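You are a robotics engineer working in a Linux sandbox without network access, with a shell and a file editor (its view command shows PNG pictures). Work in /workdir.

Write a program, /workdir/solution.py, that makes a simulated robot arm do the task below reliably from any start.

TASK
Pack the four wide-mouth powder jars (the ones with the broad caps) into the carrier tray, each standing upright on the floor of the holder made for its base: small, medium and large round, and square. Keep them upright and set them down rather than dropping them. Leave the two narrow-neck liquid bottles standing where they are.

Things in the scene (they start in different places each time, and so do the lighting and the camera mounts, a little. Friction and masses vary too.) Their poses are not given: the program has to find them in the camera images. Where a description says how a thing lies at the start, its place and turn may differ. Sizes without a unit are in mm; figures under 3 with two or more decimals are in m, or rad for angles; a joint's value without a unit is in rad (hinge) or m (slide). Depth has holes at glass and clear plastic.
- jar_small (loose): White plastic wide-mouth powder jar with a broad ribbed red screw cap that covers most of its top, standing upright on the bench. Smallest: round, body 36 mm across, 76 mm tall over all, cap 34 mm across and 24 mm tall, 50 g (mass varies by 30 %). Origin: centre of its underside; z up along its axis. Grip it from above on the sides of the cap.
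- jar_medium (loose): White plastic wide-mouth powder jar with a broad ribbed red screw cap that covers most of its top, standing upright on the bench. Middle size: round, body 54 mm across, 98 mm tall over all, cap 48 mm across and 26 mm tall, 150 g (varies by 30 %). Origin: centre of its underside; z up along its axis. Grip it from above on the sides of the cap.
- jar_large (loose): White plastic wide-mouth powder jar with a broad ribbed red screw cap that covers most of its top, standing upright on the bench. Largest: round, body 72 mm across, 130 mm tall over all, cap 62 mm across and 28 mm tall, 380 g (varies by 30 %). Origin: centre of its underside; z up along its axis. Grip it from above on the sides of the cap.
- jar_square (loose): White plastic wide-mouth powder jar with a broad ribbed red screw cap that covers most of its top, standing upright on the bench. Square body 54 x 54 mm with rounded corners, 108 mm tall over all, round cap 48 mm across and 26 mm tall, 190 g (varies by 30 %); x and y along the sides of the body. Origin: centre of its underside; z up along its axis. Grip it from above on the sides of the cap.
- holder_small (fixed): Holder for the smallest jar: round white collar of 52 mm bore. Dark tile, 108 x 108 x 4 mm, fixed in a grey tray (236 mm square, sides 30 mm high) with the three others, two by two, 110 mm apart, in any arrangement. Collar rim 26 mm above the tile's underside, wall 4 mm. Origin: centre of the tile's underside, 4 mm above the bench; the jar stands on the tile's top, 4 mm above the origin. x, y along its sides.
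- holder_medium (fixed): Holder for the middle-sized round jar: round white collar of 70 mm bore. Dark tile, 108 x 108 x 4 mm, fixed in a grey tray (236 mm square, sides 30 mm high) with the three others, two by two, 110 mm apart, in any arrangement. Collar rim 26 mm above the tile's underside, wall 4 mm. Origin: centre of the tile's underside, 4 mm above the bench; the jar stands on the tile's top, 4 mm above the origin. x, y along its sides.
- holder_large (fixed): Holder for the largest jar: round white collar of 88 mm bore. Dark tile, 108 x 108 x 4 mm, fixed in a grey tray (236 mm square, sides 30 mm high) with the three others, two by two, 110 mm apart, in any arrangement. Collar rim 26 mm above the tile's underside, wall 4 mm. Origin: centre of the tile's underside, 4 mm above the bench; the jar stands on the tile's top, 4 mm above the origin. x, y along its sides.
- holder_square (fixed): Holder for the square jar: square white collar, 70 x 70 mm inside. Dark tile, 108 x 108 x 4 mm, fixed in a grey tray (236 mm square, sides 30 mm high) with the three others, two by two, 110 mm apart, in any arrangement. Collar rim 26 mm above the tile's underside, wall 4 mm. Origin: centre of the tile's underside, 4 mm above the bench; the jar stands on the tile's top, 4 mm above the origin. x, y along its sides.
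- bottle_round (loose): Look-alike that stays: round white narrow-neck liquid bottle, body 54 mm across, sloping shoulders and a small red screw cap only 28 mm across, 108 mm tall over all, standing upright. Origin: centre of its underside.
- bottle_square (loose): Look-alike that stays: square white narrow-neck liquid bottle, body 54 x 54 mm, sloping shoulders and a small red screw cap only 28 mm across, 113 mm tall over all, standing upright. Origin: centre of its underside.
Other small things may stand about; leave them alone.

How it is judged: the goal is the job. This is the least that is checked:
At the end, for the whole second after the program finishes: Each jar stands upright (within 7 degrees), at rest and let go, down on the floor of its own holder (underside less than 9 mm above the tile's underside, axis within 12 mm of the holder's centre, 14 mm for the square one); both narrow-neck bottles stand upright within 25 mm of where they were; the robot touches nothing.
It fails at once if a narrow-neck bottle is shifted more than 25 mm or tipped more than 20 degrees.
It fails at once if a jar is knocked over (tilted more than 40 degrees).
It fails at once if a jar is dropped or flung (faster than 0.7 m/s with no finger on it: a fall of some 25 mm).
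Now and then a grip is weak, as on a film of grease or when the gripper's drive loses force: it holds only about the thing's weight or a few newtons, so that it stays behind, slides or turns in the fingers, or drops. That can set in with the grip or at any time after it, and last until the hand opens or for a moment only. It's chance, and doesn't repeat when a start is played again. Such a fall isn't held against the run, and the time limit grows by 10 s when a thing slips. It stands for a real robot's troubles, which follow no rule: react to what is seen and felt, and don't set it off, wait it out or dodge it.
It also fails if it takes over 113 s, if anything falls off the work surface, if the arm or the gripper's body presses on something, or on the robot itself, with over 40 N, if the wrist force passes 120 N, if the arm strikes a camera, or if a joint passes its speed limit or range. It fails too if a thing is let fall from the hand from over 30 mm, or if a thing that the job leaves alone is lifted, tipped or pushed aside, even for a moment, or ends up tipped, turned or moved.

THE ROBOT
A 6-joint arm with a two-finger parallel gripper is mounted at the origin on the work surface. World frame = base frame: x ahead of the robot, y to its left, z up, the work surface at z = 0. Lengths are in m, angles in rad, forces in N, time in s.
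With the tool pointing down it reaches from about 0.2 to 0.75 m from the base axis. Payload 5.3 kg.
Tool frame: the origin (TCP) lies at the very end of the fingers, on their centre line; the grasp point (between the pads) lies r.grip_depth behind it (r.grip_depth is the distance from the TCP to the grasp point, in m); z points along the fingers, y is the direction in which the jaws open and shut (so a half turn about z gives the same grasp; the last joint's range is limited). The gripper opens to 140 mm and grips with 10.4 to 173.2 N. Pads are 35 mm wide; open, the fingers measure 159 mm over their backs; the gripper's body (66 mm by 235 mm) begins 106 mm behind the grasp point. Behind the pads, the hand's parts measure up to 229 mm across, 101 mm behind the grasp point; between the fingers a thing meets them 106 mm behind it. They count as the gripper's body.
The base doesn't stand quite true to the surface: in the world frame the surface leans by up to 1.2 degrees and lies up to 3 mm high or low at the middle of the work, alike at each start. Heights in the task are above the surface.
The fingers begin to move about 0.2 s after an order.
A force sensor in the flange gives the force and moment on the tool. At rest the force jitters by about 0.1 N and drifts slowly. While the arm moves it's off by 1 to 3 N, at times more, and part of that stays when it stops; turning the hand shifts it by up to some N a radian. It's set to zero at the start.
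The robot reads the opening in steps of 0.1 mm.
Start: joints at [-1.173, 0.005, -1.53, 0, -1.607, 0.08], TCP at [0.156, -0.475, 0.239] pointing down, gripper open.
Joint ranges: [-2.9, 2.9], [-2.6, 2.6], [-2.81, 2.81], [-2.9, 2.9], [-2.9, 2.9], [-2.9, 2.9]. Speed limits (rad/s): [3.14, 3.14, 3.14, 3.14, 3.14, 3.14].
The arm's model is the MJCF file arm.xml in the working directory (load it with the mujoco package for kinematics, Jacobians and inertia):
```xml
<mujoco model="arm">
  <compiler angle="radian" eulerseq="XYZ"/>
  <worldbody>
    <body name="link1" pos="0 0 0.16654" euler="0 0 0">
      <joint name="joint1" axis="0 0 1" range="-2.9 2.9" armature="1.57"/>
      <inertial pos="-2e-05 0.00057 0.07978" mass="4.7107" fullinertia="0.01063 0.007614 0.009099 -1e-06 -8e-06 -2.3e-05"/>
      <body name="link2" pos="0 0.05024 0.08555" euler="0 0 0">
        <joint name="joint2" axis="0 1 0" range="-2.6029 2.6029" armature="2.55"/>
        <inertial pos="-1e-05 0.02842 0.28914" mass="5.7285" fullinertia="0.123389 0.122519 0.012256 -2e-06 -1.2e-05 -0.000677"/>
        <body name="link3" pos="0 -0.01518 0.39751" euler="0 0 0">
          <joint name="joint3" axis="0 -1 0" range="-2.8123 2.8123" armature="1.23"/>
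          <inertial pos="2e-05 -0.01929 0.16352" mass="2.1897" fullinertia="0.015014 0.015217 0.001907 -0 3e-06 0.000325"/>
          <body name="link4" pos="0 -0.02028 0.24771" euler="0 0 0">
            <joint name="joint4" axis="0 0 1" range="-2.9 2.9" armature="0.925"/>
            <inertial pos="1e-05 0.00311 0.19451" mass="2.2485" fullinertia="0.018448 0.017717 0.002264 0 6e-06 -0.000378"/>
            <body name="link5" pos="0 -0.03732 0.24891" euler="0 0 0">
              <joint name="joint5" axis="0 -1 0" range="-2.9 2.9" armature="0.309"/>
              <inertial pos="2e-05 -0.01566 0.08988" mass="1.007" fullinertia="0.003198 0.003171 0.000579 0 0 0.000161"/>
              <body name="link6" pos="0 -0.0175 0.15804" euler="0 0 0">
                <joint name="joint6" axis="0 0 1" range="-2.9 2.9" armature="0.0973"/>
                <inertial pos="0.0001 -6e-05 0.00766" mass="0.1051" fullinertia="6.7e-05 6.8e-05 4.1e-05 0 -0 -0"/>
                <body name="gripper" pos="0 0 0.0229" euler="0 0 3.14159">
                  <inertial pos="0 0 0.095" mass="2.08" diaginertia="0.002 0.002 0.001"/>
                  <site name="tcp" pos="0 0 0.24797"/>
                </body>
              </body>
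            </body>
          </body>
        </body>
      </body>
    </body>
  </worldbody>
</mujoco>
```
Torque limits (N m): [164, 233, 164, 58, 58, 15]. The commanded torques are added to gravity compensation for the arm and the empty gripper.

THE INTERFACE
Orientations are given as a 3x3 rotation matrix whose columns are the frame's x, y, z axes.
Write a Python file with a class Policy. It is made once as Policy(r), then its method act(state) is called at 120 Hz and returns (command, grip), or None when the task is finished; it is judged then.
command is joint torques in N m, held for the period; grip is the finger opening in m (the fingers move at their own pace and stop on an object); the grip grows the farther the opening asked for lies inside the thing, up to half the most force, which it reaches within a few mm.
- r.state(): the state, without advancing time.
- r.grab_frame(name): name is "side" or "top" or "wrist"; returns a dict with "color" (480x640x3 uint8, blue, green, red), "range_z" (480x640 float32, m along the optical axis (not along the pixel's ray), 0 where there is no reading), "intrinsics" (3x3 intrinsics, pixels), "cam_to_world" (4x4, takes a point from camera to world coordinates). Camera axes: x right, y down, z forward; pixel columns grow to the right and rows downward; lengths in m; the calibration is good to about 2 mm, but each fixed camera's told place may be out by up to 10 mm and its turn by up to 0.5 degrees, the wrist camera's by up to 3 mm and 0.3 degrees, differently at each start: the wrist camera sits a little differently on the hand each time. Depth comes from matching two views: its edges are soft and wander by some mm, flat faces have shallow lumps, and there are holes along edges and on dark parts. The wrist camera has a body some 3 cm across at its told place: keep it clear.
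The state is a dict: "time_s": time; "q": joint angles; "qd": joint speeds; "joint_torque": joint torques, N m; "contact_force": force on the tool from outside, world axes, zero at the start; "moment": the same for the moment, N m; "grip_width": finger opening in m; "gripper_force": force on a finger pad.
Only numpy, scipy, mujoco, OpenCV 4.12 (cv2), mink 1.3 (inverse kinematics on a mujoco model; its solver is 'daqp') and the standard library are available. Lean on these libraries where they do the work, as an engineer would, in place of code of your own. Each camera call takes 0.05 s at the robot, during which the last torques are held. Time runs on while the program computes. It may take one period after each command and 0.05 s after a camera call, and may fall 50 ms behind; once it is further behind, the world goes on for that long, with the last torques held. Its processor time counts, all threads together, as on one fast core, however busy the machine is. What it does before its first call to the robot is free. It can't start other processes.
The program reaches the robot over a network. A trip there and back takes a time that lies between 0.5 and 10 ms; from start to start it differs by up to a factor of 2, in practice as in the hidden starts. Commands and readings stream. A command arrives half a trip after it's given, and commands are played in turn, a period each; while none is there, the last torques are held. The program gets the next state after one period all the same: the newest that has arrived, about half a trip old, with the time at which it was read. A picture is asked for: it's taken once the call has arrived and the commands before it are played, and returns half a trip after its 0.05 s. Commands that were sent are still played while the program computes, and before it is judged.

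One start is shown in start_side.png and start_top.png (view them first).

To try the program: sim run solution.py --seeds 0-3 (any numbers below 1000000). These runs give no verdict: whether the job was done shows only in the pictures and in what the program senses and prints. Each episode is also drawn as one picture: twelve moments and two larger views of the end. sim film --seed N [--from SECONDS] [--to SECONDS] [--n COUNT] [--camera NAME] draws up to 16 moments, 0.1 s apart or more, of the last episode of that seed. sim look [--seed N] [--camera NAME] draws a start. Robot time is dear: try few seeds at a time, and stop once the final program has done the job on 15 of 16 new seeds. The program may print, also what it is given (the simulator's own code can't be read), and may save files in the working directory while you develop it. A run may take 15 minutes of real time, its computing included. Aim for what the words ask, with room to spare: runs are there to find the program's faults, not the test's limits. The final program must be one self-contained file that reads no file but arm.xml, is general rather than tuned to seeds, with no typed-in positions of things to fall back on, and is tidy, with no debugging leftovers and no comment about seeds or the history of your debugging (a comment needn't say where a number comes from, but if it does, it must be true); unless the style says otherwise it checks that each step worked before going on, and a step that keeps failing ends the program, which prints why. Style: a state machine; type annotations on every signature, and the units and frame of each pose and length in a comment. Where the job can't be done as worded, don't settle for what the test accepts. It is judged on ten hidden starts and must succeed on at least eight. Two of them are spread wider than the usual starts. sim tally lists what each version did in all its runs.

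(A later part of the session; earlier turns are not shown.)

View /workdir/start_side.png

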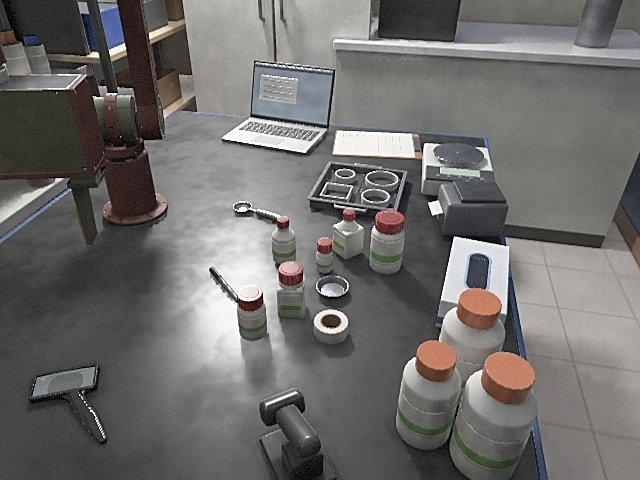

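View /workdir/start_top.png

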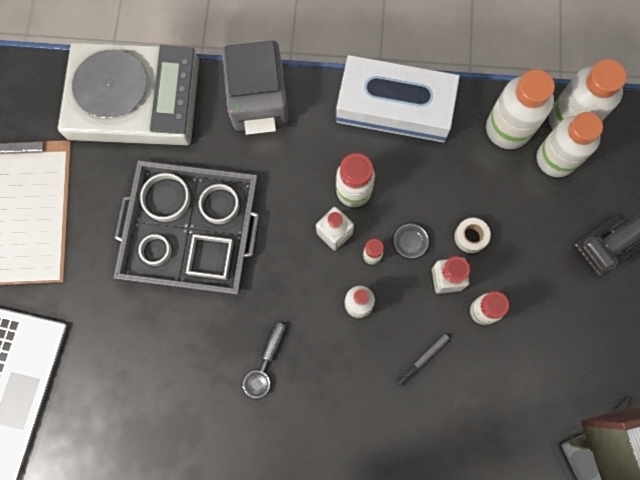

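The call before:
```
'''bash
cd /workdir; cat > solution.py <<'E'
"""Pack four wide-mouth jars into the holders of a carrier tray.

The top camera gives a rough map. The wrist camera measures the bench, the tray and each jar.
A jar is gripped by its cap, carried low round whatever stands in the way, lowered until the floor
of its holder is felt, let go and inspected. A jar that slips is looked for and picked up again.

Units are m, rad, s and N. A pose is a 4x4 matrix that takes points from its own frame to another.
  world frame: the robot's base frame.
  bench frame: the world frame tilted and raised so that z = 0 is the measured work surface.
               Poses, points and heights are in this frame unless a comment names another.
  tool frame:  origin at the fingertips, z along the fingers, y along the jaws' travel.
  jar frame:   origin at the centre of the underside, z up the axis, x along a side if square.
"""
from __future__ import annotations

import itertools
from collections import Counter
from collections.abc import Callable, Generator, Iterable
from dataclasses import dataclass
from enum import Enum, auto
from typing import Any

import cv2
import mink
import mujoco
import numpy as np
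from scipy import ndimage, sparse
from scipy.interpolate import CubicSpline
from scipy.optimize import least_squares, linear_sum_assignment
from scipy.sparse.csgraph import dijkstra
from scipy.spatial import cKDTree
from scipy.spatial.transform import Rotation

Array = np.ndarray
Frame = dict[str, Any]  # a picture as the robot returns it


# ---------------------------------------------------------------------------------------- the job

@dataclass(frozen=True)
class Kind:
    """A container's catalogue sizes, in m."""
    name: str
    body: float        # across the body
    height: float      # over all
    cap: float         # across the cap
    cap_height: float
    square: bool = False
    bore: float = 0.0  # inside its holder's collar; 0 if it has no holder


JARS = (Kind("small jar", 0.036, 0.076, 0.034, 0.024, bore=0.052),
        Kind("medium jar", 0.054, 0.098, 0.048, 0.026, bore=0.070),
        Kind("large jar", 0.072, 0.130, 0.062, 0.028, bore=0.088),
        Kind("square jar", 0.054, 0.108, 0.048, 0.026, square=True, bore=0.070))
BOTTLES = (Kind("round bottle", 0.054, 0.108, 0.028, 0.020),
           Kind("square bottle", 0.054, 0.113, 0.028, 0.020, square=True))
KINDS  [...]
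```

```text
0.7 2 {} [0.95 0.32 0.46 0.37 0.36 0.36 0.26 0.19 0.23] [0.1  0.32 0.37 0.36 0.33 0.26 0.1  0.19 0.23] [0.43 0.08] [0.69 0.72 0.73 0.9  0.72 0.7 ]
0.7 10 {} [0.93 0.32 0.5  0.38 0.37 0.36 0.27 0.2  0.23] [0.13 0.3  0.38 0.36 0.33 0.27 0.12 0.19 0.2 ] [0.42 0.08] [0.69 0.72 0.72 0.9  0.72 0.7 ]
0.7 18 {} [1.07 0.4  0.55 0.41 0.5  0.42 0.26 0.25 0.28] [0.22 0.26 0.28 0.33 0.37 0.26 0.15 0.23 0.21] [0.46 0.08] [0.69 0.71 0.72 0.9  0.72 0.7 ]
1 2 {} [0.84 0.38 0.39 0.43 0.43 0.34 0.33 0.2  0.2 ] [0.16 0.38 0.37 0.43 0.23 0.33 0.2  0.15 0.2 ] [0.55 0.11] [1.05 1.05 1.05 0.9  1.05 1.05]
1 10 {} [0.85 0.36 0.39 0.43 0.43 0.32 0.31 0.22 0.22] [0.13 0.35 0.37 0.43 0.23 0.31 0.22 0.15 0.17] [0.52 0.11] [1.05 1.05 1.05 0.9  1.05 1.05]
1 18 {} [0.88 0.34 0.43 0.49 0.56 0.32 0.32 0.28 0.25] [0.1  0.34 0.4  0.46 0.24 0.31 0.2  0.15 0.12] [0.58 0.11] [1.05 1.04 1.04 0.9  1.05 1.05]
1.3 2 {} [2.42 0.9  0.89 0.97 0.97 0.84 0.84 0.78 0.63] [0.78 0.87 0.83 0.97 0.5  0.84 0.77 0.62 0.62] [0.64 0.13] [1.41 1.38 1.37 0.9  1.38 1.41]
1.3 10 {} [2.49 0.88 0.86 0.92 0.92 0.84 0.84 0.8  0.66] [0.76 0.84 0.84 0.92 0.5  0.83 0.79 0.63 0.6 ] [0.64 0.13] [1.41 1.37 1.37 0.9  1.38 1.4 ]
1.3 18 {} [2.65 0.87 0.87 0.95 0.9  0.83 0.91 0.84 0.68] [0.72 0.84 0.83 0.83 0.62 0.81 0.8  0.64 0.61] [0.69 0.13] [1.41 1.37 1.37 0.9  1.38 1.4 ]
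    fit_bench 0.032
[[ 0.9999 -0.0001  0.0162  0.    ]
 [-0.0001  1.      0.0074  0.    ]
 [-0.0162 -0.0074  0.9998  0.0096]
 [ 0.      0.      0.      1.    ]]
    View 0.024
    standing_caps 0.039
Cap(centre=array([ 0.6452, -0.0126,  0.1282]), normal=array([0., 0., 1.]), diameter=np.float64(0.0640405266883309))
Cap(centre=array([ 0.652 , -0.1153,  0.098 ]), normal=array([0., 0., 1.]), diameter=np.float64(0.05134781274164097))
Cap(centre=array([ 0.5361, -0.0086,  0.1062]), normal=array([0., 0., 1.]), diameter=np.float64(0.04772480236116535))
Cap(centre=array([ 0.5255, -0.1916,  0.109 ]), normal=array([0., 0., 1.]), diameter=np.float64(0.02625914397364451))
Cap(centre=array([ 0.4675, -0.0711,  0.0764]), normal=array([0., 0., 1.]), diameter=np.float64(0.03631133936807626))
Cap(centre=array([ 0.444 , -0.3291,  0.112 ]), normal=array([0., 0., 1.]), diameter=np.float64(0.026633674858531894))
    find_tray 0.438
Tray(centre=array([0.528, 0.236]), yaw=np.float64(0.20943951023931956), slots=(2, 1, 3, 0))
[[ 0.9999 -0.0001  0.0118  0.    ]
 [-0.0001  0.9999  0.0159  0.    ]
 [-0.0118 -0.0159  0.9998  0.0066]
 [ 0.      0.      0.      1.    ]]
    standing_caps 0.031
Cap(centre=array([ 0.452 , -0.3481,  0.1133]), normal=array([0., 0., 1.]), diameter=np.float64(0.028007261683684802))
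Cap(centre=array([ 0.4732, -0.091 ,  0.0761]), normal=array([0., 0., 1.]), diameter=np.float64(0.03667799498850796))
Cap(centre=array([ 0.5372, -0.0094,  0.1075]), normal=array([0., 0., 1.]), diameter=np.float64(0.019978686362932038))
Cap(centre=array([ 0.534 , -0.2096,  0.1077]), normal=array([0., 0., 1.]), diameter=np.float64(0.02973380668429693))
small jar [ 0.473  -0.0911  0.0002] [0. 0. 1.] 0.0
    standing_caps 0.039
Cap(centre=array([ 0.4758, -0.0891,  0.0766]), normal=array([0., 0., 1.]), diameter=np.float64(0.03650089467896477))
Cap(centre=array([ 0.5355, -0.2084,  0.1085]), normal=array([0., 0., 1.]), diameter=np.float64(0.03072277949327186))
Cap(centre=array([ 0.5414, -0.0245,  0.1085]), normal=array([0., 0., 1.]), diameter=np.float64(0.049727079345997356))
Cap(centre=array([ 0.6679, -0.1247,  0.0988]), normal=array([0., 0., 1.]), diameter=np.float64(0.032173493578925426))
small jar [ 0.4758 -0.0893  0.0008] [0. 0. 1.] 0.0
square jar [ 0.5412 -0.0246  0.0005] [0. 0. 1.] -2.0
    standing_caps 0.055
Cap(centre=array([ 0.4748, -0.0894,  0.0763]), normal=array([0., 0., 1.]), diameter=np.float64(0.03588643296634121))
Cap(centre=array([ 0.5406, -0.2064,  0.1085]), normal=array([0., 0., 1.]), diameter=np.float64(0.018176177748094574))
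Cap(centre=array([ 0.5404, -0.0243,  0.1084]), normal=array([0., 0., 1.]), diameter=np.float64(0.04857589142112721))
small jar [ 0.4747 -0.0893  0.0004] [0. 0. 1.] 0.0
square jar [ 0.5403 -0.0243  0.0004] [0. 0. 1.] 26.999999999999996
    refine_tray 0.208
Tray(centre=array([0.5405, 0.2218]), yaw=0.22509546342565015, slots=(2, 1, 3, 0))
    refine_tray 0.15
Tray(centre=array([0.5402, 0.2218]), yaw=0.22749964201993408, slots=(2, 1, 3, 0))
    refine_tray 0.069
Tray(centre=array([0.54 , 0.222]), yaw=0.22590663447662698, slots=(2, 1, 3, 0))
    refine_tray 0.067
Tray(centre=array([0.5401, 0.2219]), yaw=0.22785862976638632, slots=(2, 1, 3, 0))
(52903, 3)
    route 0.014
0.048 27
    route 0.013
0.048 60
    route 0.012
0.048 26
    route 0.012
0.048 34
```

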